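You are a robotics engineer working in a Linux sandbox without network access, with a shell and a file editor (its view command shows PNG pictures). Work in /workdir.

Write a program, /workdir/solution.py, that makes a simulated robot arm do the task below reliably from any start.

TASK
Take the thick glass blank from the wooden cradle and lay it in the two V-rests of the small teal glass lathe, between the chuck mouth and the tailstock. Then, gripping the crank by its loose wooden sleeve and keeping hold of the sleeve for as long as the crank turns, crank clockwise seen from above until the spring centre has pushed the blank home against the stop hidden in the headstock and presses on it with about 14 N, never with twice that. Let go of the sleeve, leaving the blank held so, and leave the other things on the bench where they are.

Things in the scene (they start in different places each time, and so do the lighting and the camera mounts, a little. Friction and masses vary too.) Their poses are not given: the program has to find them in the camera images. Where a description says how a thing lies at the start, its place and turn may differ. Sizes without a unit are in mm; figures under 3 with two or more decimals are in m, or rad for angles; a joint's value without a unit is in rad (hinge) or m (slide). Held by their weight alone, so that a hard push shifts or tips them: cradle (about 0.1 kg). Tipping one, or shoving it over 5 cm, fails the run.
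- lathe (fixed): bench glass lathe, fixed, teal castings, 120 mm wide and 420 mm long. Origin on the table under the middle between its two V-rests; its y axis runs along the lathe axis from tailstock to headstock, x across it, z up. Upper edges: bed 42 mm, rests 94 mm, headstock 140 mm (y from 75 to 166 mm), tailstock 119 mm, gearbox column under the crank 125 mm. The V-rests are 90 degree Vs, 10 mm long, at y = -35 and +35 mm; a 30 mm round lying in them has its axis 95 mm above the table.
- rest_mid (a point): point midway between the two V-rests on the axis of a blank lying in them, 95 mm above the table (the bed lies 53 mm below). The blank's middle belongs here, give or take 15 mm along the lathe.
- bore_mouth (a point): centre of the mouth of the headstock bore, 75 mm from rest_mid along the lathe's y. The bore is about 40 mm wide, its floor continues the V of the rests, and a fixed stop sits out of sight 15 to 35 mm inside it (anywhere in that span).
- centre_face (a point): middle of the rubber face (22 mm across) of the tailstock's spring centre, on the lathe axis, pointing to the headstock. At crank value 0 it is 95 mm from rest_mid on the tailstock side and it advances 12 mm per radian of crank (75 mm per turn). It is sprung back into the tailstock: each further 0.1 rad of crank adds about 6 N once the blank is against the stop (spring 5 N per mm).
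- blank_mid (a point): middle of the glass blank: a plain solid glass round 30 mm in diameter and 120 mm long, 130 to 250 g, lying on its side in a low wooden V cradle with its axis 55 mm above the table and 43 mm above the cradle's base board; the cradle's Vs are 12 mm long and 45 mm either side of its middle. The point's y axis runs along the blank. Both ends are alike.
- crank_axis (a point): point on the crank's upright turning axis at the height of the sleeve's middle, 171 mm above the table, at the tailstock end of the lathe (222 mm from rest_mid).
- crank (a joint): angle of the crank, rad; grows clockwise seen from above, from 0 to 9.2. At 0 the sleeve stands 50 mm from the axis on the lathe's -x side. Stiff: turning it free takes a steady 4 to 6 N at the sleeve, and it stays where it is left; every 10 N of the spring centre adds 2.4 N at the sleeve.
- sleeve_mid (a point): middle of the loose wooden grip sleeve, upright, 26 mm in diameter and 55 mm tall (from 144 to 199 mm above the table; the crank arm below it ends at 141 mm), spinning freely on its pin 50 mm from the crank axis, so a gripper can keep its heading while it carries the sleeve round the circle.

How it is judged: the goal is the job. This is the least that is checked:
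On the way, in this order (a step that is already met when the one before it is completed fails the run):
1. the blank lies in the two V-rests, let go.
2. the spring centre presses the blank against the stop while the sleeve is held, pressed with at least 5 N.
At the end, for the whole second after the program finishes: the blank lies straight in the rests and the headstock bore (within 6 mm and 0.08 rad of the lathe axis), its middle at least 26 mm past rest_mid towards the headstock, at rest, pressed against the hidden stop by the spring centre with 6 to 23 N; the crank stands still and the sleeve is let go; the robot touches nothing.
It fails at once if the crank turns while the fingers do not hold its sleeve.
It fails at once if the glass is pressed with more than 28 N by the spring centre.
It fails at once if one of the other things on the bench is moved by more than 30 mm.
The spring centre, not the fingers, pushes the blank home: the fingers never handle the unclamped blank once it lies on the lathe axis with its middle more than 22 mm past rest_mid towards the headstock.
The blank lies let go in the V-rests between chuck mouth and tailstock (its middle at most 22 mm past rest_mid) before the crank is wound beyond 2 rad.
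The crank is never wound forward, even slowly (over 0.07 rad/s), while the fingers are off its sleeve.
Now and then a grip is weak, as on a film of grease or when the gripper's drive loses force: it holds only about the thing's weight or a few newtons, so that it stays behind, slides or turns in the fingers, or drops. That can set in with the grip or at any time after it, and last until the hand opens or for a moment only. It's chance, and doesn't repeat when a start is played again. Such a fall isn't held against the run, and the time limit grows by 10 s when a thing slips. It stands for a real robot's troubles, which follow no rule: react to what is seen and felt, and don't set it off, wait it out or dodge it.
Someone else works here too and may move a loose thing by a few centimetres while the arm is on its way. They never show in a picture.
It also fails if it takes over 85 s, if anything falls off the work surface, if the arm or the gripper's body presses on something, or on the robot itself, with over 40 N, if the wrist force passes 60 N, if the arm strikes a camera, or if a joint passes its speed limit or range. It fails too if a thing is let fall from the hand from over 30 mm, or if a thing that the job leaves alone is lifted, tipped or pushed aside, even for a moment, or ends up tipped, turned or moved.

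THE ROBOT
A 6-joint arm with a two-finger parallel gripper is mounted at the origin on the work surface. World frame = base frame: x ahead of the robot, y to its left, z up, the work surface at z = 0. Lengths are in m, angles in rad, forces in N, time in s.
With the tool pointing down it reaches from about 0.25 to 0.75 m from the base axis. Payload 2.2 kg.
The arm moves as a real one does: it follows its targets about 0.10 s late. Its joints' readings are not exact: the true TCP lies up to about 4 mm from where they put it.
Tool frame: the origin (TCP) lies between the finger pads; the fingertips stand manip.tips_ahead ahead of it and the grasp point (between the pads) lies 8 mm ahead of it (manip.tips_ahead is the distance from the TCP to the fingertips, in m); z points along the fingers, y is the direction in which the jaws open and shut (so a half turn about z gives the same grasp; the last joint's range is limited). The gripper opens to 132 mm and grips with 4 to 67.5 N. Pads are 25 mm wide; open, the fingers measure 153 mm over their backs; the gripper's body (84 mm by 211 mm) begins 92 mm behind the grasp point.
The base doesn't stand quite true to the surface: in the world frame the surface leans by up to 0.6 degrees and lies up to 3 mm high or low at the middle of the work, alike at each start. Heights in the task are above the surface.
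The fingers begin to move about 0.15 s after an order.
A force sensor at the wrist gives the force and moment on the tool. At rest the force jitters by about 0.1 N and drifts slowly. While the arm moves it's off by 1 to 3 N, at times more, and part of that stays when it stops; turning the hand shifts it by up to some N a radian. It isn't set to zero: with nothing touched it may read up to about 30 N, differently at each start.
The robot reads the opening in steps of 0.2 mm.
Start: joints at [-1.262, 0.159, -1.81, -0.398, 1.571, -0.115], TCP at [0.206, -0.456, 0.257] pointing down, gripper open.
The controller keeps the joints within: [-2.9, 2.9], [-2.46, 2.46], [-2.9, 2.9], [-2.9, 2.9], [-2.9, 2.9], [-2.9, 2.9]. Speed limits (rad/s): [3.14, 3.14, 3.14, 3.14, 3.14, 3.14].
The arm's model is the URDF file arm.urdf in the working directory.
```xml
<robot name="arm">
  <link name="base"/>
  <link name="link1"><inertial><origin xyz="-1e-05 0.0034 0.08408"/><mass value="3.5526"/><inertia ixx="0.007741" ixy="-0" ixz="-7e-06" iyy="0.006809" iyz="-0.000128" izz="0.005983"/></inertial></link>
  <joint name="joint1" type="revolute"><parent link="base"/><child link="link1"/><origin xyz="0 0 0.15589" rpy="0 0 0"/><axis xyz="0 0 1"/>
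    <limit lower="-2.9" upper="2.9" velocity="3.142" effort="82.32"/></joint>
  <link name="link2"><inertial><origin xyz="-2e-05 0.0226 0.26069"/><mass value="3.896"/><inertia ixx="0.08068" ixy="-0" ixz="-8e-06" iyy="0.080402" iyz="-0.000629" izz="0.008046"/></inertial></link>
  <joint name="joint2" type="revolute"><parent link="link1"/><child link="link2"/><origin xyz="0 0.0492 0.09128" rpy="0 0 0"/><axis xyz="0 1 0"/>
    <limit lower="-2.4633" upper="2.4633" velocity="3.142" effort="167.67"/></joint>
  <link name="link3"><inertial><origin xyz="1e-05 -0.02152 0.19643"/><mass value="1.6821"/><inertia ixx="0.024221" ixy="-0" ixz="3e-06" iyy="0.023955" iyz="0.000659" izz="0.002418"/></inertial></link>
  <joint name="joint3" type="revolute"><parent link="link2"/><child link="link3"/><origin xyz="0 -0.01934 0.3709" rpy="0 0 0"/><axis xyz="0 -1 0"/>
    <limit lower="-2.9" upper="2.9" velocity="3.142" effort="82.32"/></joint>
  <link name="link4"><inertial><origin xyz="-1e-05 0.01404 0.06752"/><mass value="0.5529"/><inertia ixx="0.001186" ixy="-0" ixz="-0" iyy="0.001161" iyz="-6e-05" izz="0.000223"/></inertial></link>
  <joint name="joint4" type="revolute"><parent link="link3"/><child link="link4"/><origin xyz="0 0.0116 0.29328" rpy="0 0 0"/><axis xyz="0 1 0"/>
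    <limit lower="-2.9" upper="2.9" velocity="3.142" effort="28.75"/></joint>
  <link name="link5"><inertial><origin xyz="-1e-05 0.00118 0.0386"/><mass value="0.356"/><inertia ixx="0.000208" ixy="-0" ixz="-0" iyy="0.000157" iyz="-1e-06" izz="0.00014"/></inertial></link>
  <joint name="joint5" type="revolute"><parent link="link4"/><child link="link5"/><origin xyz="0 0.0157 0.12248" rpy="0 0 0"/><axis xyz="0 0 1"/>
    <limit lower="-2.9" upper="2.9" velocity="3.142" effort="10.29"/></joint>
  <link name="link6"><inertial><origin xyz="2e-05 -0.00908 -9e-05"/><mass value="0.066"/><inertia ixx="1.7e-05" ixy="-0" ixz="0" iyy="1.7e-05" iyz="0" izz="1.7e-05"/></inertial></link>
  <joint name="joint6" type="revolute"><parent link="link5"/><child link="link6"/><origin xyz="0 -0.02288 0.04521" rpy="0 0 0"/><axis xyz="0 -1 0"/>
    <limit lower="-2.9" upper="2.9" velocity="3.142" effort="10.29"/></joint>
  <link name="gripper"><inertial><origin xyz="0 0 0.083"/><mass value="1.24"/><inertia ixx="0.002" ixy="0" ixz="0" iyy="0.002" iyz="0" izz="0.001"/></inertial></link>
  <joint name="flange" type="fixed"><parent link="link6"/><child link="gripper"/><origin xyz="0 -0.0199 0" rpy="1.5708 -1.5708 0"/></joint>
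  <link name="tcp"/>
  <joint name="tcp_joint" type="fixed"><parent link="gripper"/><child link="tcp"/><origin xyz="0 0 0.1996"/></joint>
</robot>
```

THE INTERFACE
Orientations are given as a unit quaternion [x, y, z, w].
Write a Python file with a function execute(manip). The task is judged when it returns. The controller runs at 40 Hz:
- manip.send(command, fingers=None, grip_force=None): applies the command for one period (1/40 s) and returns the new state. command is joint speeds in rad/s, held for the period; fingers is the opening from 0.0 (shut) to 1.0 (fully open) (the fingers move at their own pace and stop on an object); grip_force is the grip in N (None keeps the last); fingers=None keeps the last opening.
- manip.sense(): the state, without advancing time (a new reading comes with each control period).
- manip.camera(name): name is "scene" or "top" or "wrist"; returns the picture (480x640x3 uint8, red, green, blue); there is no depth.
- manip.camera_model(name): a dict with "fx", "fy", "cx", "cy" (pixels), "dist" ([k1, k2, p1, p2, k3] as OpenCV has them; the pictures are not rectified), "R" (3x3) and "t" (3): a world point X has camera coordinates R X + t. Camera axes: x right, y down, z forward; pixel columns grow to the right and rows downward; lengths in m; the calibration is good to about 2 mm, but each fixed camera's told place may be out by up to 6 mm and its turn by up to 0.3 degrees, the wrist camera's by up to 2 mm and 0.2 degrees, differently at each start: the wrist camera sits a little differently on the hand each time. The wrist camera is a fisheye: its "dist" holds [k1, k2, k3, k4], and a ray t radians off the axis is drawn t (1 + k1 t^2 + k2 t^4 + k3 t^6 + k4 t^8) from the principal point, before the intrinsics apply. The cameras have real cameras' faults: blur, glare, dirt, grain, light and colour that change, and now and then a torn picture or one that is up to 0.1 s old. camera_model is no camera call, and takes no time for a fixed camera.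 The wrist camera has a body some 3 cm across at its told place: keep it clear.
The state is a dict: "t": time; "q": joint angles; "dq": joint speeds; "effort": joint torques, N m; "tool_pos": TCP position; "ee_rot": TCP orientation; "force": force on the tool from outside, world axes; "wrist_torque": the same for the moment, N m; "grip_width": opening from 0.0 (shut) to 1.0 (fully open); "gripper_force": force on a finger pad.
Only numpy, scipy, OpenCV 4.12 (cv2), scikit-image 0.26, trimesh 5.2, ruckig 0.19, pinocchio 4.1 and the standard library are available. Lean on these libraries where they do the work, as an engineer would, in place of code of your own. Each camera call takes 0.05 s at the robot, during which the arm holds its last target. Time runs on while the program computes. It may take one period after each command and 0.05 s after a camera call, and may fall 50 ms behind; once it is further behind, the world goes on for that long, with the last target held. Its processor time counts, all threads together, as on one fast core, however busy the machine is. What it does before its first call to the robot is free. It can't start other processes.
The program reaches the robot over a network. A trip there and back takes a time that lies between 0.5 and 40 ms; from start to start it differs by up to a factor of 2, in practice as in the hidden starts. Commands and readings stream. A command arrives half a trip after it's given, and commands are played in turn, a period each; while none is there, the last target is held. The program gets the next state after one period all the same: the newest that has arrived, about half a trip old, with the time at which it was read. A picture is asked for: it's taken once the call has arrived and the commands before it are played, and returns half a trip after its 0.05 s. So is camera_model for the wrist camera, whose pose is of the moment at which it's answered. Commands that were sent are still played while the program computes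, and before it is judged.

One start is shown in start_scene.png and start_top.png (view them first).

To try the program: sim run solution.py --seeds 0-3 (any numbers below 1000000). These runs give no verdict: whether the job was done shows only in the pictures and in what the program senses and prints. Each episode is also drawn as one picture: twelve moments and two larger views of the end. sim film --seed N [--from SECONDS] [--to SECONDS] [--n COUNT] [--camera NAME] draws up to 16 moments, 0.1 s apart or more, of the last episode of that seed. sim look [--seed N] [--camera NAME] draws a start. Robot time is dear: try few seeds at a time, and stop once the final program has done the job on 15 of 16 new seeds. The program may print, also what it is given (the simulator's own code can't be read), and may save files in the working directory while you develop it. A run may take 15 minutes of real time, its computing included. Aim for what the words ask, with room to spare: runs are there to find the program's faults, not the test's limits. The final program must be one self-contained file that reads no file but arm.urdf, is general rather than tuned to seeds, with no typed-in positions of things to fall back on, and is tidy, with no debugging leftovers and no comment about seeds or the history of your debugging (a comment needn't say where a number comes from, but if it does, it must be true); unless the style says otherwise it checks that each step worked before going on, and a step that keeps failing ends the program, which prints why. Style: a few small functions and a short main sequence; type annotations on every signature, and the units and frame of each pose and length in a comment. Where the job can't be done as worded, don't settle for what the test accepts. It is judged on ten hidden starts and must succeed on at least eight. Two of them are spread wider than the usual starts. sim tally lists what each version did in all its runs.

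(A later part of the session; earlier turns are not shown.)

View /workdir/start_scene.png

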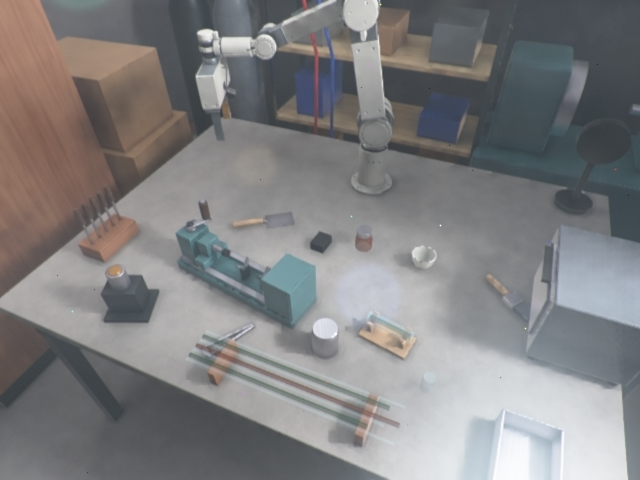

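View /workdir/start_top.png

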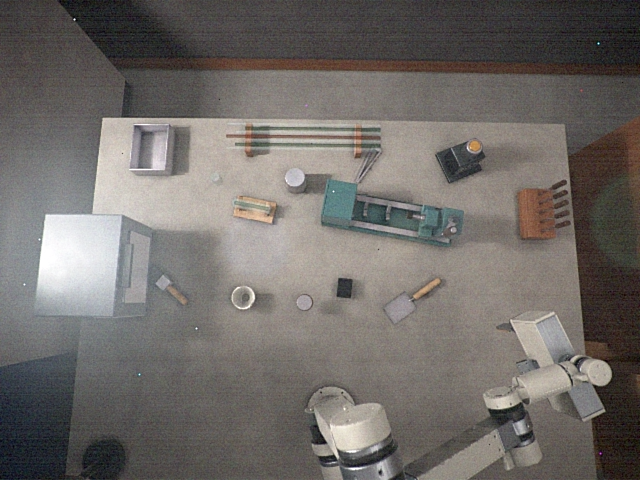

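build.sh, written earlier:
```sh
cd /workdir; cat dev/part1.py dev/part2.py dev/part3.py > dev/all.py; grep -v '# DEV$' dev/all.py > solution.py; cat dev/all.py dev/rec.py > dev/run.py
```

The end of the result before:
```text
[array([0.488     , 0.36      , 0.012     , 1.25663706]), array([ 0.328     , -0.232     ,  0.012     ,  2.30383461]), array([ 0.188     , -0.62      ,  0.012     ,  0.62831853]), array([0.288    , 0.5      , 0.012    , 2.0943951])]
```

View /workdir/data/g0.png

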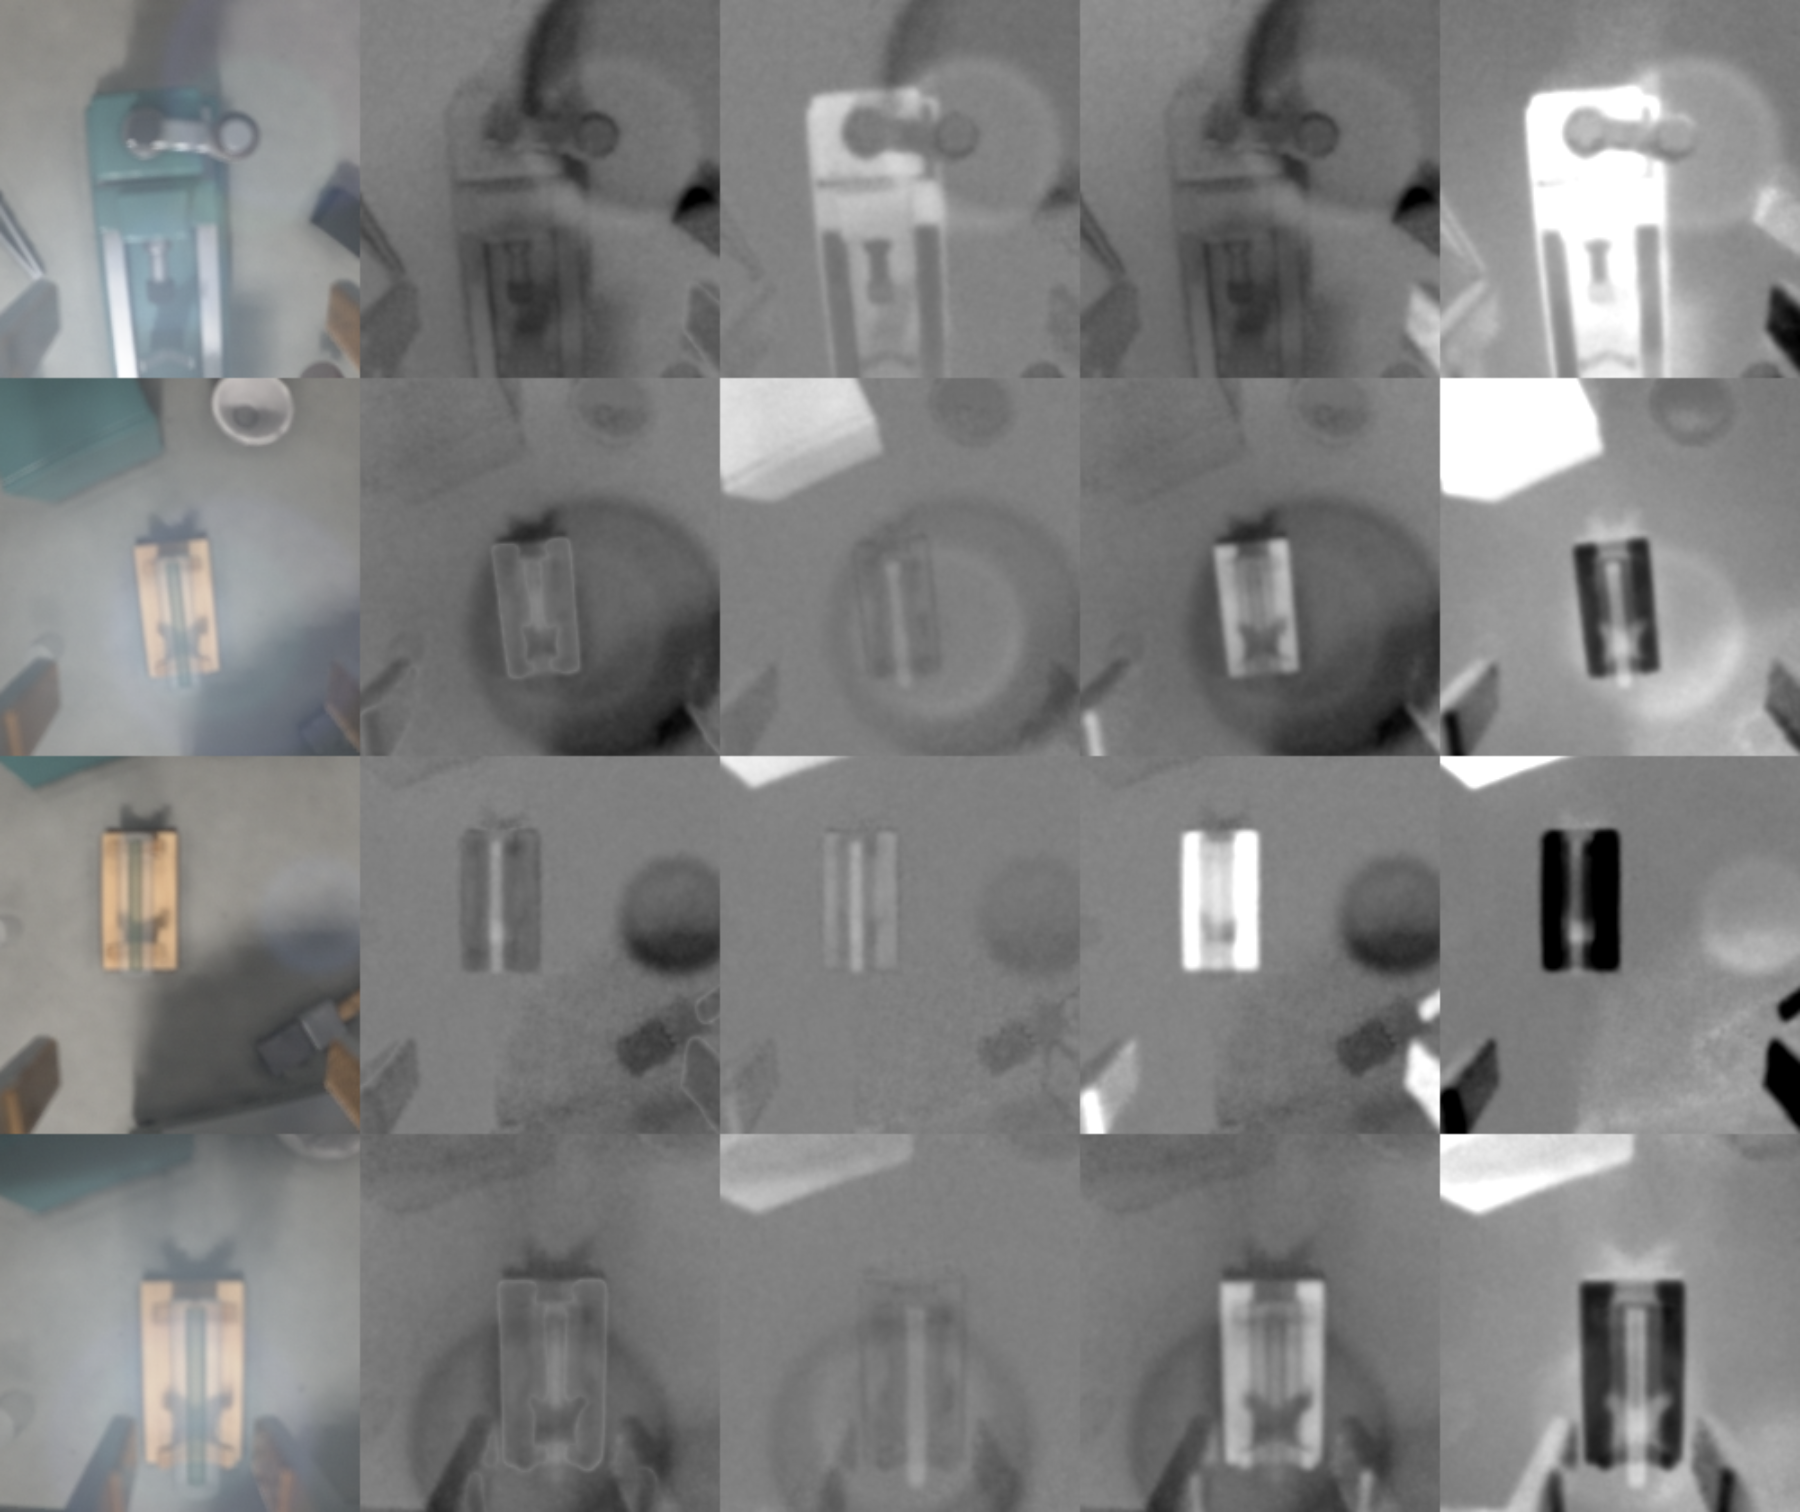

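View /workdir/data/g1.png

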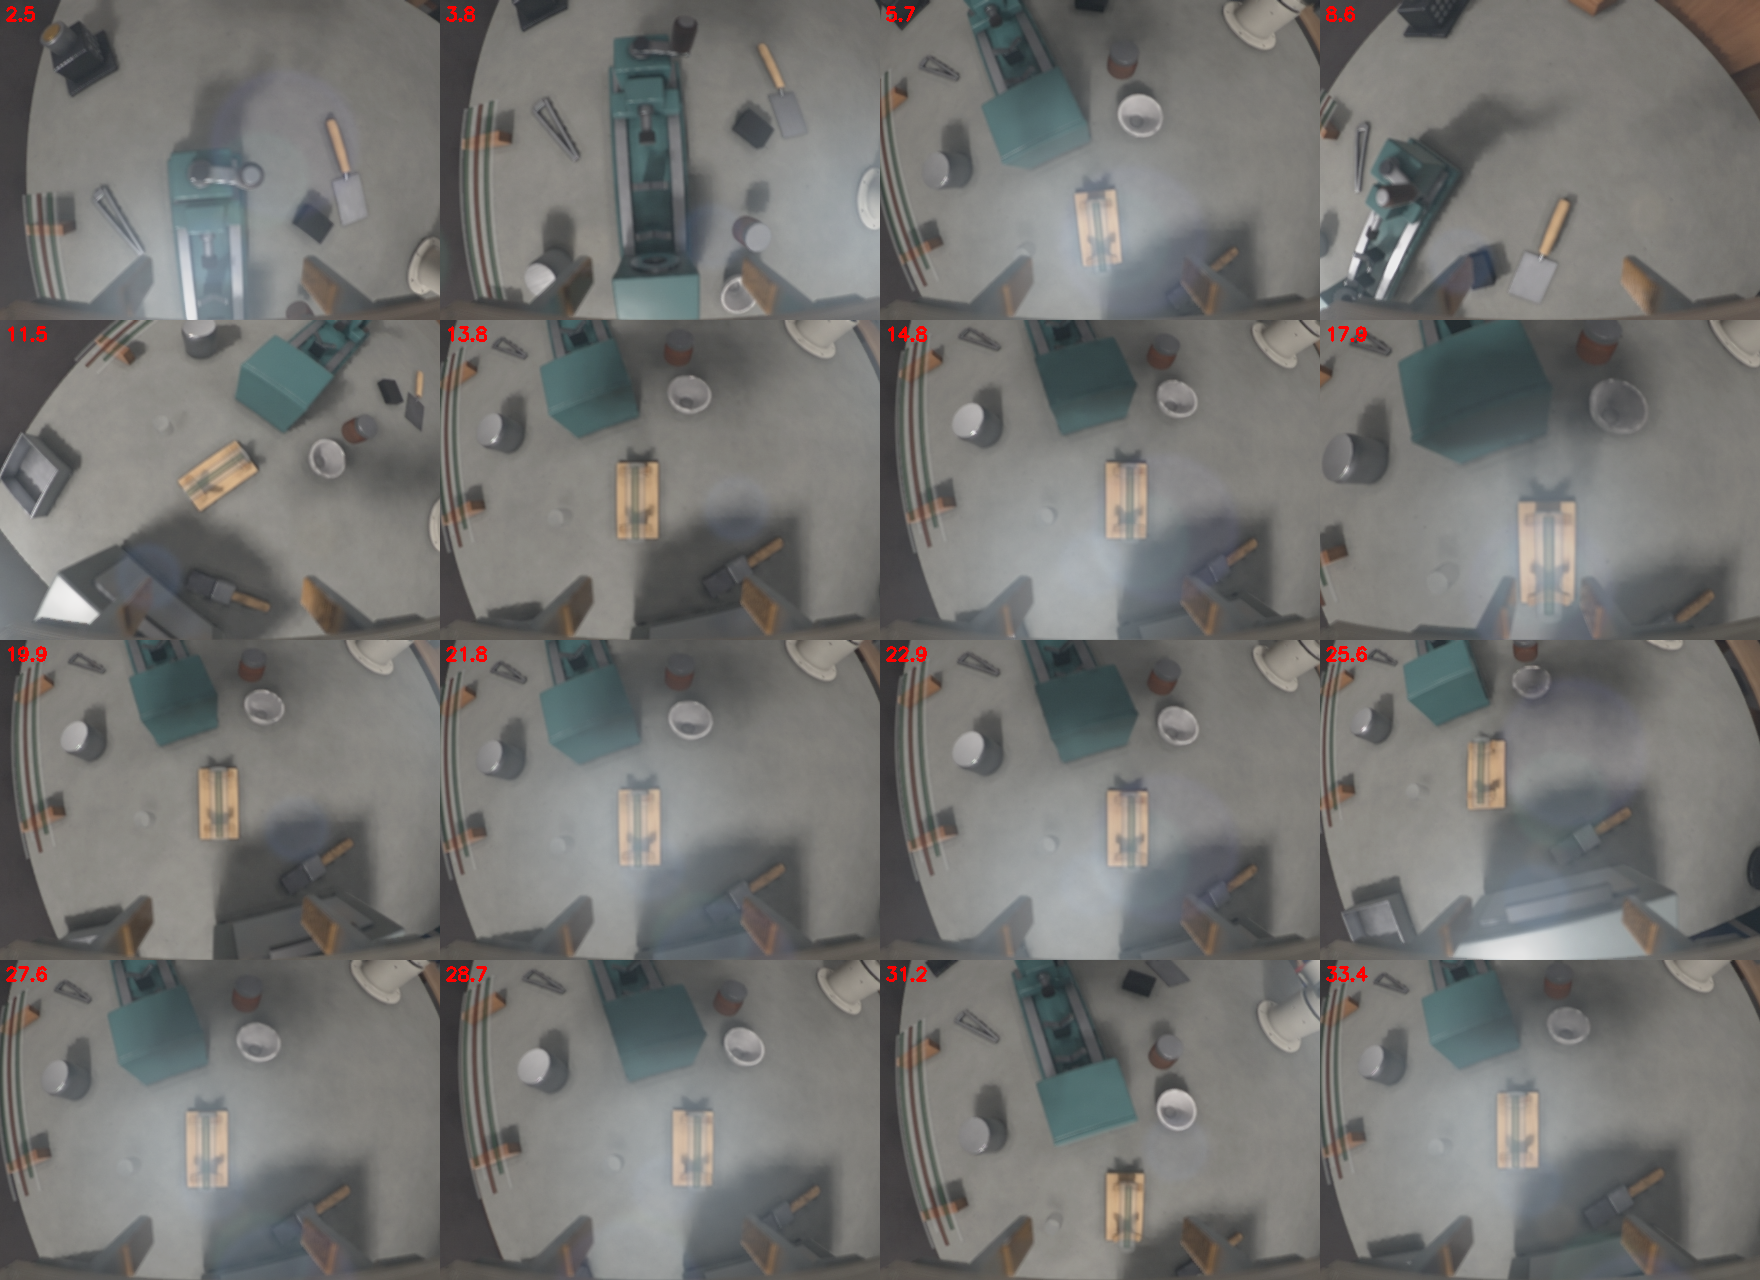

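```bash
cd /workdir; python - <<'E'
import sys; sys.path.insert(0,'dev'); from ed import edit
s=open('dev/part1.py').read()
import re
s=re.sub(r"\nGREEN = .*\n","""
GREEN = [(-0.5, 1.0, -0.5)]  # little upset by bluish glare, but high on teal
PURE_GREEN = [(-0.65, 1.0, -0.35), (-0.1, 1.0, -0.9)]  # low on wood and on teal
""",s)
open('dev/part1.py','w').write(s)
s=open('dev/part2.py').read()
a=s.index('def find_blank'); b=s.index('def triangulate')
s=s[:a]+'''def find_blank(view: View, near: Array, radius: float, heights: Sequence[float]) -> Array | None:
    """Pose of the blank's middle, if it is seen within radius (m) of near at one of the heights (m, world)."""
    step, least_share = (0.002, 0.6) if radius < 0.1 else (0.003, 0.7)
    best, best_quality = None, 0.006
    for z, channel in product(heights, (GREEN, PURE_GREEN)):
        grid = level_grid(np.array([near[0], near[1], z]), radius + 0.07, step)
        allowed = (np.linalg.norm(grid[..., :2] - near[:2], axis=-1) < radius) & reachable(grid)
        for contrast, pose in match(colour_map(view, grid, channel), grid, CORE_PARTS, 30, allowed, 0.02):
            if contrast > best_quality:
                pose, share = fit_edges([view], pose, CORE_EDGES, channel, (0.005, 0.003))
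                core = to_world(pose, [[[0.0, y, 0.0] for y in np.linspace(-0.05, 0.05, 11)]])
                wooden = np.mean(sample(view, core, WOOD) > 0.19) > 0.5
                if share > least_share and contrast * share**3 > best_quality and not wooden:
                    best, best_quality = pose, contrast * share**3
    print("find_blank", best, round(best_quality, 3))  # DEV
    return best


def refit_blank(view: View, pose: Array, reach: float) -> Array | None:
    """Pose of the blank, partly hidden by the hand, if it is seen within reach (m) of the given one."""
    fits = [fit_edges([view], pose, CORE_EDGES, channel, (reach, 0.004)) for channel in (PURE_GREEN, GREEN)]
    seen, share = max(fits, key=lambda fit: fit[1])
    print("refit", seen - pose, [round(f[1], 2) for f in fits])  # DEV
    return seen if share > 0.6 else None


'''+s[b:]
open('dev/part2.py','w').write(s)
edit('dev/part1.py',("from typing","from itertools import product\nfrom typing"))
edit('dev/part2.py',("brown, teal = colour_map(view, grid, BROWN), colour_map(view, grid, TEAL)","brown, green = colour_map(view, grid, BROWN), colour_map(view, grid, GREEN)"),
("scores -= 2 * np.maximum(cv2.filter2D(teal, -1, cap / cap.sum()) - 0.05, 0)","scores -= 4 * np.maximum(cv2.filter2D(green, -1, cap / cap.sum()) - 0.03, 0)  # a gap showing the lathe is no cap"))
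s=open('dev/part3.py').read()
a=s.index('def pick('); b=s.index('def press_down')
s=s[:a]+'''def pick(arm: Arm, blank: Array, wary: bool) -> bool:
    """Grip the blank at its middle, looking again from close by in case it has been moved.

    If wary, give up when it can't be made out from there.
    """
    arm.opening = BLANK_OPENING
    for _ in range(3):
        heading = arm.heading_for(blank, blank[3])
        if np.linalg.norm(arm.pose[:2] - blank[:2]) > 0.02 or abs(heading - arm.pose[3]) > 0.3:
            arm.rise(TRAVEL_Z)
        arm.move(hand_pose(blank, arm.pose[2], heading))
        arm.rise(max(blank[2] + 0.07, 0.125))
        seen = find_blank(arm.look(), blank, 0.07, [blank[2]])
        if seen is not None:
            shift, blank = np.linalg.norm(seen[:2] - blank[:2]), seen
            if shift > 0.01:
                continue
        elif wary:
            return False
        arm.move(hand_pose(blank, arm.pose[2], heading + wrap(blank[3] - heading, np.pi)))
        if not arm.lower(blank[2] + GRASP_AHEAD + 0.002):
            return False
        if wary:
            seen = refit_blank(arm.look(settle=0.15), blank, 0.008)
            if seen is None or abs(to_local(blank, seen[:3])[0]) > 0.006:
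                return False
        return arm.close(2 * BLANK_RADIUS)
    return False


def line_up(arm: Arm, lathe: Array) -> None:
    """Bring the held blank over the rests; seeing both in one picture cancels the camera's error."""
    view = arm.look()
    blank = refit_blank(view, np.append(arm.state["tool_pos"] - [0, 0, GRASP_AHEAD], lathe[3]), 0.012)
    if blank is not None:
        rests, share = fit_edges([view], lathe, LATHE_EDGES, TEAL, (0.006, 0.004))
        x = np.clip(to_local(rests if share > 0.45 else lathe, blank[:3])[0], -0.006, 0.006)
        y = np.clip(to_local(lathe, blank[:3])[1] - REST_Y, -0.01, 0.01)
        print("line up", round(x, 4), round(y, 4), round(share, 2))  # DEV
        arm.move(arm.pose - np.append([x, y, 0.0] @ axes(lathe[3]), 0.0))


'''+s[b:]
a=s.index('def let_go('); b=s.index('def clamp_blank')
s=s[:a]+'''def let_go(arm: Arm, backward: Array) -> None:
    """Ease the push on the sleeve, felt along the world direction backward, without reversing it; then open."""
    load = arm.force(3) @ backward
    for _ in range(20):
        if arm.force() @ backward > max(0.75 * load, 3.0):
            arm.nudge(backward * 0.005 * DT)
    print("eased", load, arm.force() @ backward, arm.force())  # DEV
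    arm.open(SLEEVE_OPENING)
    arm.rise(TRAVEL_Z - 0.01)


'''+s[b:]
open('dev/part3.py','w').write(s)
edit('dev/part3.py',("    for _ in range(4):\n        placed = pick(arm, blank) and","    for attempt in range(4):\n        placed = pick(arm, blank, attempt == 0) and"),
('''    for _ in range(2):
        views = [arm.look_from(to_world(lathe, [0.0, y, 0.0])''','''    for x in (0.0, -0.05):
        views = [arm.look_from(to_world(lathe, [x, y, 0.0])'''),
('''        if cap is None:
            continue
        angle = crank_angle(lathe, cap - axis, angle)
        arm.move(hand_pose(cap, arm.pose[2], arm.heading_for(axis, lathe[3] - angle)))
''','''        if cap is not None:
            angle = crank_angle(lathe, cap - axis, angle)
            arm.move(hand_pose(cap, arm.pose[2], arm.heading_for(axis, lathe[3] - angle)))
'''),
("    for place in places[:2]:\n        arm.move(hand_pose(place, TRAVEL_Z, arm.heading_for(place, place[3])))\n        blank = find_blank(arm.look(), place, 0.09, [lathe[2] + CRADLE_AXIS_Z])\n        if blank is not None:\n            return blank\n",
'''    for place in places[:2]:
        for across in (0.0, 0.07):  # the second viewpoint gets round glare
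            arm.move(hand_pose(to_world(place, [-across, 0, 0]), TRAVEL_Z, arm.heading_for(place, place[3])))
            blank = find_blank(arm.look(), place, 0.09, [lathe[2] + CRADLE_AXIS_Z])
            if blank is not None:
                return blank
'''),
("        seen = [find_blank(view, guess, 0.05, heights) for view in views]","        likely = heights[np.abs(heights - guess[2]) < 0.07]\n        seen = [find_blank(view, guess, 0.05, likely) for view in views]"))
E
sh dev/build.sh; cat dev/all.py > dev/t.py; cat >> dev/t.py <<'E'
import pickle,glob,builtins,time
CAPS=[]
cv2.setNumThreads(1)
np.set_printoptions(precision=3,suppress=True,linewidth=200)
P=[]
def print(*a): P.append(a[2:])
def go(tag,v,near,r,z):
    P.clear(); b=find_blank(v,near,r,z); return '%s %s %s'%(tag,P[0][0],None if b is None else np.append((b[:2]-near[:2])*1000,b[2]*1000).round(0))
for f in sorted(glob.glob('data/run_*.pkl')):
    log,sh,D=pickle.load(open(f,'rb')); V=[make_view(fr,m,n=='wrist') for n,m,fr,s in sh]
    l,_=fit_edges(V[2:4],spot_lathe(V[0]),LATHE_EDGES,TEAL,(.018,.012,.006,.004),.004); c=spot_cradles(V[:2])[0]; H=l[2]+np.array([.015,.055,.095,.155])
    find_cap(V[2],l,.9,1.2); t=time.process_time(); e=go('empty',V[2],V[2].eye,.22,H); t=time.process_time()-t
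    builtins.print(f[9:],round(CAPS[-1],2),go('hi',V[4],c,.09,[l[2]+.055]),go('lo',V[5],c,.07,[l[2]+.055]),go('rest',V[8],l,.04,[l[2]+.095]) if len(V)>8 else '',e,round(t,1),go('wide',V[4],V[4].eye*.5+c[:3]*.5,.22,H))
    if '79792' in f: builtins.print([go('',v,c,.07,[l[2]+.055]) for v in V[6:]])
for f in sorted(glob.glob('data/p2_*')):
    sh,L,C=pickle.load(open(f,'rb')); V=[make_view(s[2],s[1],s[0]=='wrist') for s in sh]; c=np.array(C[1:])
    builtins.print(f[-8:],go('hi',V[4],c,.09,[.054]),go('lo',V[5],c,.07,[.054]))
log,sh,D=pickle.load(open('data/run_98955.pkl','rb'))
l=np.array([0.5883,0.1261,-0.0034,1.7528])
for n,m,fr,s in [sh[2]]+sh[-4:]:
    k=find_cap(make_view(fr[:1],m,True),l,.2,.5); builtins.print(to_local(l,k),CAPS[-1])
E
python dev/t.py
```

```text
59.pkl 0.36 hi 0.058 [ 3. 10. 52.] lo 0.052 [ 2. 11. 52.] rest 0.042 [-1. -3. 92.] empty 0.006 None 2.0 wide 0.059 [-5. 45. 52.]
59746.pkl 0.48 hi 0.064 [ 4.  3. 53.] lo 0.071 [ 4.  3. 53.] rest 0.062 [-1. -2. 93.] empty 0.006 None 2.0 wide 0.063 [18. 36. 53.]
65366.pkl 0.28 hi 0.039 [-9.  4. 54.] lo 0.049 [-9.  3. 54.] rest 0.012 [ -2. -26.  94.] empty 0.006 None 2.1 wide 0.043 [-20. -24.  94.]
67806.pkl 0.42 hi 0.057 [-3. -5. 53.] lo 0.067 [-2. -7. 53.] rest 0.006 None empty 0.006 None 2.0 wide 0.057 [-3. 31. 53.]
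79792.pkl 0.15 hi 0.006 None lo 0.006 None rest 0.006 None empty 0.006 None 2.1 wide 0.009 [19. 44. 93.]
[' 0.032 [11. 11. 53.]', ' 0.034 [16.  9. 53.]', ' 0.017 [14. 10. 53.]', ' 0.016 [14.  9. 53.]', ' 0.027 [13.  8. 53.]', ' 0.015 [16.  9. 53.]', ' 0.016 [14. 10. 53.]', ' 0.03 [15.  9. 53.]', ' 0.014 [15. 11. 53.]', ' 0.015 [15.  9. 53.]', ' 0.033 [14. 11. 53.]', ' 0.012 [14. 10. 53.]']
79985.pkl 0.58 hi 0.067 [-1. 12. 53.] lo 0.077 [-2. 10. 53.] rest 0.006 None empty 0.006 None 2.0 wide 0.067 [-2. 48. 53.]
82808.pkl 0.39 hi 0.056 [ 4.  0. 51.] lo 0.06 [ 3.  0. 51.] rest 0.05 [-0. -2. 91.] empty 0.006 None 2.0 wide 0.046 [-4. 35. 51.]
89843.pkl 0.44 hi 0.062 [13.  8. 52.] lo 0.067 [12.  8. 52.] rest 0.064 [-1. -3. 92.] empty 0.006 None 1.9 wide 0.06 [12. 44. 52.]
94910.pkl 0.62 hi 0.044 [-4.  6. 52.] lo 0.056 [-5.  6. 52.]  empty 0.006 [-28.  74. 152.] 1.9 wide 0.044 [-20.  39.  52.]
98955.pkl 0.55 hi 0.061 [ 10. -10.  52.] lo 0.069 [  9. -11.  52.] rest 0.056 [ 1. -3. 92.] empty 0.006 None 1.9 wide 0.058 [ 2. 25. 52.]
7178.pkl hi 0.048 [ 0.  0. 54.] lo 0.061 [-1. -0. 54.]
7879.pkl hi 0.037 [ 1. -5. 54.] lo 0.041 [ 1. -5. 54.]
7914.pkl hi 0.006 None lo 0.006 None
8723.pkl hi 0.038 [-5. -0. 54.] lo 0.053 [-5. -1. 54.]
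1010.pkl hi 0.044 [ 0. 13. 54.] lo 0.055 [ 1. 13. 54.]
3713.pkl hi 0.056 [-3. -4. 54.] lo 0.056 [-3. -1. 54.]
[-0.052 -0.211  0.203] 0.53878015
[-0.052 -0.211  0.203] 0.2513377
[-0.052 -0.211  0.203] 0.2715133
[-0.04  -0.199  0.203] 0.11878068
[-0.052 -0.216  0.203] 0.135118
```

```bash
cd /workdir; cat dev/all.py > dev/t.py; cat >> dev/t.py <<'E'
import pickle,glob,builtins,time,os
from scipy.spatial.transform import Rotation as Ro
np.set_printoptions(precision=3,suppress=True,linewidth=250)
for f in sorted(glob.glob('data/run_*.pkl')):
    log,sh,D=pickle.load(open(f,'rb'))
    if not os.path.exists(f+'x') or not len(D): continue
    S,crops=pickle.load(open(f+'x','rb'))
    n,m,fr,s=[x for x in sh if x[3]['t']<D[0][0]][-1]
    R=Ro.from_quat(s['ee_rot']).as_matrix(); pads=unit(np.arctan2(R[1,0],R[0,0])); v=make_view(fr,m,True)
    rim=s['tool_pos']+[0,0,.024]+.009*pads
    sft,r=edge_shifts(v,rim[None],pads[None],BROWN,.007); rim=rim+sft*pads; o=[]
    for t,c in crops:
        if D[0][0]<t<D[-1][0]:
            im=fr[0].copy(); im[200:330,260:400]=c[:im.shape[0]-200]
            o.append(np.ravel(edge_shifts(make_view([im],m,True),rim[None],pads[None],BROWN,.008)))
    o=np.array(o); print(f,sft*1e3,r,'rise',np.nanpercentile(o[:,1],[0,50]),' '.join('%d'%round(x) for x in o[:,0]*1e3))
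log,sh,D=pickle.load(open('data/run_79792.pkl','rb')); n,m,fr,s=sh[4]; v=make_view(fr,m,True)
grid=level_grid(np.array([.488,.36,.053]),.16,.002)
for c,p in match(colour_map(v,grid,GREEN),grid,CORE_PARTS,30,np.linalg.norm(grid[...,:2]-[.488,.36],axis=-1)<.09,.02): print(c,p,fit_edges([v],p,CORE_EDGES,GREEN,(.005,.003)))
E
python dev/t.py
```

```text
data/run_59.pkl [-2.5] [0.215] rise [0.202 0.223] 0 0 0 0 0 0 0 0 0 0 0 0 0 0 0 0 0 0 0 0 0 0 0 0 0 0 0 0 0 0 0 0 0 0 0 0 0 0 0 0 0 0 0 0 0 0 0 0 0 0 0 0 0 0 0 0 0 0 0 0 0 0 0 0 0 0 0 0 0 0 0 0 0 0 0 0 0 0 0 0 0 0 0 0 0 0 0
data/run_59746.pkl [-2.] [0.521] rise [0.486 0.509] 0 0 0 0 0 0 0 0 0 0 0 0 0 0 0 0 0 0 0 0 0 0 0 0 0 0 0 0 0 0 0 0 0 0 0 0 0 0 0 0 0 0 0 0 0 0 0 0 0 0 0 0 0 0 0 0 0 0 0 0 0 0 0 0 0 0 0 0 0 0 0 0 0 0
data/run_65366.pkl [-3.5] [0.218] rise [0.148 0.203] 0 0 0 0 0 0 0 0 0 0 0 0 0 0 0 0 0 0 0 0 0 0 0 0 0 0 0 0 0 0 0 0 0 0 0 0 0 0 0 0 0 0 0 0 0 0 0 0 0 0 0 0 0 0 0 0 0 0 0 0 0 0 0 0 0 0 0 0 0 0 0 0 0 0
data/run_67806.pkl [-2.5] [0.547] rise [0.137 0.535] 0 0 0 0 0 0 0 0 0 0 0 0 0 0 0 0 0 0 0 0 0 0 0 0 0 0 0 0 0 0 0 0 0 0 0 0 0 0 0 0 0 0 0 0 0 0 0 0 0 0 0 0 0 0 0 0 0 0 0 0 0 0 0 0 0 0 0 0 0 0 0 0 0 0 0 0 0 -8 -8 -8 -8 -8 0 0 0 0 0 0 0 0 0 0 0 0
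data/run_79985.pkl [3.] [0.176] rise [0.131 0.62 ] -5 -5 -5 -5 -5 -5 -5 -5 -5 -5 -5 -5 -5 -5 -5 -5 -5 -5 -5 -5 -4 -4 -3 -3 -4 -5 -6 -7 -8 -8 8 8 8 8 8 -5 -5 -5 -5 -5 -5 -5 -5 -5 -5 -5 -5 -5 -5 -5 -5 -5 -5 -5 -5 -5 -5 -5 -5 -5 -5 -5 -5 -5 -5 -5 -5 -5 -5 -5 -5 -5 -5 -5 -5 -5 -5 -5 -5 -5 -5 -5 -5 -5 -5 -5 -5 -5 -5 -5 -5 -5 -5 -5 -5
data/run_82808.pkl [-2.5] [0.544] rise [0.5   0.542] 0 0 0 0 0 0 0 0 0 1 0 0 0 0 0 0 0 0 0 0 0 0 0 0 0 0 0 0 0 0 0 0 0 0 0 0 0 0 0 0 0 0 0 0 0 0 0 0 0 0 0 0 0 0 0 0 0 0 0 0 0 0 0 0 0 0 0 0
data/run_89843.pkl [-3.] [0.445] rise [0.366 0.445] 0 0 0 0 0 0 0 0 0 0 0 0 0 0 0 0 0 0 0 0 0 0 0 0 0 0 0 0 0 0 0 0 0 0 0 0 0 0 0 0 0 0 0 0 0 0 0 0 0 0 0 0 0 0 0 0 0 0 0 0 0 0 0 0 0 0 0 0 0 0 0
0.009957070462405682 [0.508 0.402 0.053 1.466] (array([0.507, 0.4  , 0.053, 1.365]), 0.65)
0.008908246643841267 [0.504 0.382 0.053 1.257] (array([0.505, 0.388, 0.053, 1.37 ]), 0.75)
0.00813271664083004 [0.51  0.422 0.053 1.466] (array([0.512, 0.425, 0.053, 1.366]), 0.6)
```

```bash
cd /workdir; python - <<'E'
import sys; sys.path.insert(0,'dev'); from ed import edit
s=open('dev/part3.py').read()
a=s.index('def watch_sleeve('); b=s.index('def free_load')
s=s[:a]+'''def watch_sleeve(arm: Arm, lathe: Array) -> Callable[[], bool]:
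    """A function that takes a picture and tells whether the sleeve has slid along the pads since now.

    It follows the rim of the cap on the camera's side, which keeps its place in the picture if held.
    """
    view, pads = arm.look(settle=0.0), unit(arm.pose[3])[None]
    rim = np.append(arm.state["tool_pos"][:2], lathe[2] + CAP_Z) + 0.007 * pads
    rim += edge_shifts(view, rim, pads, BROWN, 0.006)[0] * pads

    def slid() -> bool:
        shift, _ = edge_shifts(make_view([arm.manip.camera("wrist")], view.model, True), rim, pads, BROWN, 0.008)
        SLID.append((arm.state["t"], shift[0], _[0]))  # DEV
        return abs(shift[0]) > MAX_SLIDE

    return slid


'''+s[b:]
open('dev/part3.py','w').write(s)
edit('dev/part3.py',("watch_sleeve(arm, lathe, angle)","watch_sleeve(arm, lathe)"),("slid() > MAX_SLIDE and slid() > MAX_SLIDE:","slid() and slid():  # twice, since a picture may be torn"),("0.056, 0.004  # m","0.056, 0.003  # m"))
edit('dev/part2.py',("    step, least_share = (0.002, 0.6) if radius < 0.1 else (0.003, 0.7)\n    best, best_quality = None, 0.006","    step, least_share, best_quality = (0.002, 0.6, 0.006) if radius < 0.1 else (0.003, 0.7, 0.009)\n    best = None"))
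E
sh dev/build.sh; (cat dev/run.py dev/hook.txt; echo "DROP=16;WEAK=300;FAKE=False") > dev/fault2.py; sim run dev/fault2.py --seeds 26 | grep -v drawn; sim run dev/run.py --seeds 30-34 | grep -v drawn
```

```text
seed 26: ran (69.38 s, 5.56 s of it while the program computed)
  peaks (forces smoothed over 0.04 s; joint_speed as a share of its limit): {'wrist_N': 26.54, 'joint_speed': 0.63}
  printed:
      3.8 lathe [ 0.5376  0.0555 -0.002   1.6558] 0.8895705521472392 0.15334797
      6.1 find_blank [0.5022 0.3722 0.053  1.3556] 0.009
      7.8 find_blank [0.5014 0.3701 0.053  1.3548] 0.013
      9.5 refit [-0.0005 -0.0004  0.      0.0023] [1.0, 1.0]
     11.2 closed 0.029332003626473258 39.99861180782318 [0.8843 0.7092 1.9593]
     12.3 The blank is not in the rests: looking for it.
     15.7 find_blank [0.5007 0.366  0.053  1.3514] 0.028
     18.6 find_blank [0.5018 0.3642 0.053  1.3477] 0.034
     19.5 find_blank [0.4967 0.3688 0.013  1.3387] 0.016
     19.5 blank [-0.0093  0.3122  0.0597] -0.3171505713982099
     21.7 find_blank [0.5    0.3628 0.0577 1.3451] 0.024
     24.6 closed 0.029332003626473258 39.999661445617676 [-0.4572  0.4051  1.9924]
     27.4 refit [ 0.0012 -0.0004  0.     -0.0017] [1.0, 1.0]
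     27.4 line up 0.0036 0.0005 0.71
     28.9 seated [-0.0032 -0.0046  0.1123] [-2.4807 -0.5049  8.1938]
     30.8 find_blank [0.5367 0.0532 0.093  1.6587] 0.033
     30.8 blank [-0.0012 -0.0022  0.095 ] 0.002943912675543059
     32.7 cap [ 0.5025 -0.1627  0.201 ] 0.20111814
     35.6 closed 0.024357570262919313 39.854189030011185 [ 4.1857 -1.91    4.0297]
     45.3 eased 1.5579746009702595 2.360752223749154 [ 8.1076  0.4313 -3.652 ]
     46.1 turned 3.468479025693519 None
     46.1 The grip on the sleeve slipped: gripping again.
     47.0 cap [ 0.6025 -0.1767  0.201 ] 0.25533962
     50.2 closed 0.024357570262919313 39.93251636624336 [ 1.8816 -1.9254  7.282 ]
     66.4 eased 9.773939353218257 9.740342236869619 [-4.4176 -9.06    0.7451]
     67.2 turned 6.561680149290545 3.2687447844697486
     67.7 after 6.580622576279906
     67.7 Done: the blank presses on the stop with about 14 N.
    data/run_79792.pkl
    slid -0.001 0.0005 nan 0 score [0.0979 0.115  0.2036]
1 run
seed 30: ran (53.2 s, 1.56 s of it while the program computed)
  peaks (forces smoothed over 0.04 s; joint_speed as a share of its limit): {'wrist_N': 25.25, 'joint_speed': 0.67}
  printed:
      3.5 lathe [ 0.4553 -0.0179 -0.0031  1.6089] 0.845679012345679 0.7117448
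      5.8 find_blank [0.452  0.2648 0.0519 1.3655] 0.044
      7.6 find_blank [0.4506 0.2629 0.0519 1.3617] 0.047
      9.3 refit [-0.0002  0.0006  0.      0.0002] [1.0, 1.0]
     10.9 closed 0.029332003626473258 39.99827027320862 [1.0639 0.903  1.4612]
     13.7 refit [ 0.0002  0.      0.     -0.0131] [1.0, 1.0]
     13.7 line up 0.003 -0.0002 0.74
     16.0 seated [-0.0021 -0.0041  0.1072] [-3.2518 -0.7953  8.8714]
     17.8 find_blank [ 0.4546 -0.0216  0.0919  1.6049] 0.039
     17.8 blank [-0.0008 -0.0036  0.095 ] -0.00391987979952213
     19.6 cap [ 0.4127 -0.2247  0.1999] 0.4942838
     22.6 closed 0.024357570262919313 39.89664499356877 [ 4.702  -2.3154  2.1592]
     50.3 eased 9.973001890457025 9.965937176259 [-8.9356 -5.126   0.4901]
     51.0 turned 7.115275488348397 3.48922981194322
     51.6 after 7.119976060048636
     51.6 Done: the blank presses on the stop with about 15 N.
    data/run_92112.pkl
    slid -0.0005 0.001 nan 0 score [0.5147 0.5669 0.6414]
seed 31: ran (44.82 s, 1.56 s of it while the program computed)
  peaks (forces smoothed over 0.04 s; joint_speed as a share of its limit): {'wrist_N': 19.2, 'joint_speed': 0.57}
  printed:
      4.0 lathe [ 0.6435 -0.0032 -0.0002  1.5591] 0.8433734939759037 0.23431993
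      6.4 find_blank [0.4999 0.3742 0.0548 1.6929] 0.056
      8.1 find_blank [0.4995 0.3736 0.0548 1.6904] 0.066
      9.8 refit [ 0.0005  0.0001  0.     -0.0019] [1.0, 1.0]
     11.4 closed 0.029503535811423395 20.079923272132874 [ 0.2051 -0.0282 -0.0483]
     14.5 refit [-0.0017  0.      0.     -0.0062] [1.0, 1.0]
     14.5 line up 0.0005 -0.0008 0.71
     16.5 seated [-0.0002 -0.0032  0.1088] [-6.0486 -0.6842 12.7248]
     18.4 find_blank [ 0.6422 -0.0057  0.0948  1.5582] 0.066
     18.4 blank [-0.0012 -0.0025  0.095 ] -0.0008664692781512606
     20.2 cap [ 0.5899 -0.2102  0.2028] 0.29615462
     23.3 closed 0.024357570262919313 39.98740162700415 [-3.5474  2.9633  6.5292]
     41.9 eased 9.568220386545896 9.554708993092976 [ 4.3032 -8.5848 -1.0569]
     42.6 turned 5.706598450935588 3.176583687986918
     43.2 after 5.757036856761966
     43.2 Done: the blank presses on the stop with about 13 N.
    data/run_58090.pkl
    slid -0.0005 0.0005 nan 0 score [0.3092 0.3232 0.3351]
seed 32: ran (55.17 s, 1.66 s of it while the program computed)
  peaks (forces smoothed over 0.04 s; joint_speed as a share of its limit): {'wrist_N': 17.38, 'joint_speed': 0.64}
  printed:
      3.7 lathe [ 0.5879 -0.0462 -0.0012  1.499 ] 0.9036144578313253 0.46391866
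      6.4 find_blank [0.4945 0.4574 0.0538 1.3718] 0.056
      8.2 find_blank [0.494  0.4565 0.0538 1.3687] 0.066
      9.8 refit [-0.0001 -0.0005  0.      0.    ] [1.0, 1.0]
     11.5 closed 0.029332003626473258 40.0004518032074 [0.3331 0.7003 1.9108]
     14.9 refit [-0.0001 -0.0015  0.     -0.0018] [1.0, 1.0]
     14.9 line up 0.0022 -0.0018 0.71
     16.3 seated [-0.0019 -0.0022  0.1135] [-1.6282  0.2801  3.5588]
     18.2 find_blank [ 0.5863 -0.0481  0.0938  1.503 ] 0.054
     18.2 blank [-0.0014 -0.002   0.095 ] 0.003963282257455791
     20.0 cap [ 0.522  -0.2506  0.2018] 0.4481444
     23.3 closed 0.024357570262919313 39.9410093575716 [ 1.3018 -2.7482  6.804 ]
     52.3 eased 9.734286258318827 9.724371447749652 [-9.502  -2.8731  0.9511]
     53.0 turned 7.286218615938101 3.3323871276162027
     53.6 after 7.2933219719427
     53.6 Done: the blank presses on the stop with about 14 N.
    data/run_95785.pkl
    slid 0.0 0.0005 nan 0 score [0.5569 0.5687 0.5972]
seed 33: ran (48.28 s, 1.52 s of it while the program computed)
  peaks (forces smoothed over 0.04 s; joint_speed as a share of its limit): {'wrist_N': 20.77, 'joint_speed': 0.67}
  printed:
      3.8 lathe [ 0.5831 -0.0143 -0.0027  1.4739] 0.8975903614457831 0.36417294
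      6.0 find_blank [0.485  0.2575 0.0523 1.4765] 0.054
      7.7 find_blank [0.4837 0.2559 0.0523 1.4751] 0.062
      9.4 refit [-0.0003 -0.0005  0.      0.004 ] [1.0, 1.0]
     11.0 closed 0.029332003626473258 39.996941685676575 [1.1217 0.8823 1.5213]
     13.8 refit [-0.0004  0.      0.     -0.0026] [1.0, 1.0]
     13.8 line up 0.0019 -0.0002 0.72
     15.8 seated [-0.002  -0.004   0.1084] [-2.0616  0.0377  3.7707]
     17.6 find_blank [ 0.5814 -0.0172  0.0923  1.4723] 0.06
     17.6 blank [-0.0014 -0.003   0.095 ] -0.001606523584590347
     19.5 cap [ 0.5077 -0.2293  0.2003] 0.39468354
     22.4 closed 0.024357570262919313 39.93177205324173 [-5.2639 -0.5    13.1433]
     45.4 eased 9.742946726750917 9.738567511219184 [-2.5632 -9.5977 -0.0192]
     46.1 turned 6.248549323803053 3.1901178626558666
     46.7 after 6.260242995732143
     46.7 Done: the blank presses on the stop with about 13 N.
    data/run_82096.pkl
    slid -0.0005 0.0005 nan 0 score [0.5373 0.5557 0.576 ]
seed 34: ran (51.38 s, 1.6 s of it while the program computed)
  peaks (forces smoothed over 0.04 s; joint_speed as a share of its limit): {'wrist_N': 24.3, 'joint_speed': 0.66}
  printed:
      3.5 lathe [ 0.472  -0.0118 -0.0023  1.6319] 0.86875 0.43726045
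      5.9 find_blank [0.5554 0.2914 0.0527 1.6616] 0.058
      7.6 find_blank [0.555  0.291  0.0527 1.658 ] 0.065
      9.3 refit [ 0.0001 -0.0015  0.     -0.003 ] [1.0, 1.0]
     10.9 closed 0.029332003626473258 39.999545216560364 [-1.2498  0.0075  0.9902]
     13.8 refit [ 0.0009 -0.0004  0.     -0.0024] [1.0, 1.0]
     13.8 line up 0.0025 -0.0003 0.73
     16.0 seated [-0.0022 -0.004   0.1072] [-0.3979 -0.6231  3.1803]
     17.9 find_blank [ 0.4711 -0.0151  0.0927  1.6343] 0.054
     17.9 blank [-0.0011 -0.0033  0.095 ] 0.0023838306486705374
     19.6 cap [ 0.4405 -0.2084  0.2007] 0.28130475
     22.6 closed 0.024357570262919313 39.85187559155747 [ 6.3967 -4.6325 -2.5778]
     48.5 eased 9.868600884685897 9.702817057435897 [-7.2754 -6.7966  0.0172]
     49.2 turned 6.937607077470869 3.346092359428349
     49.8 after 6.964513994986712
     49.8 Done: the blank presses on the stop with about 14 N.
    data/run_66891.pkl
    slid -0.0005 0.0 nan 0 score [0.2826 0.3125 0.3332]
5 run
```

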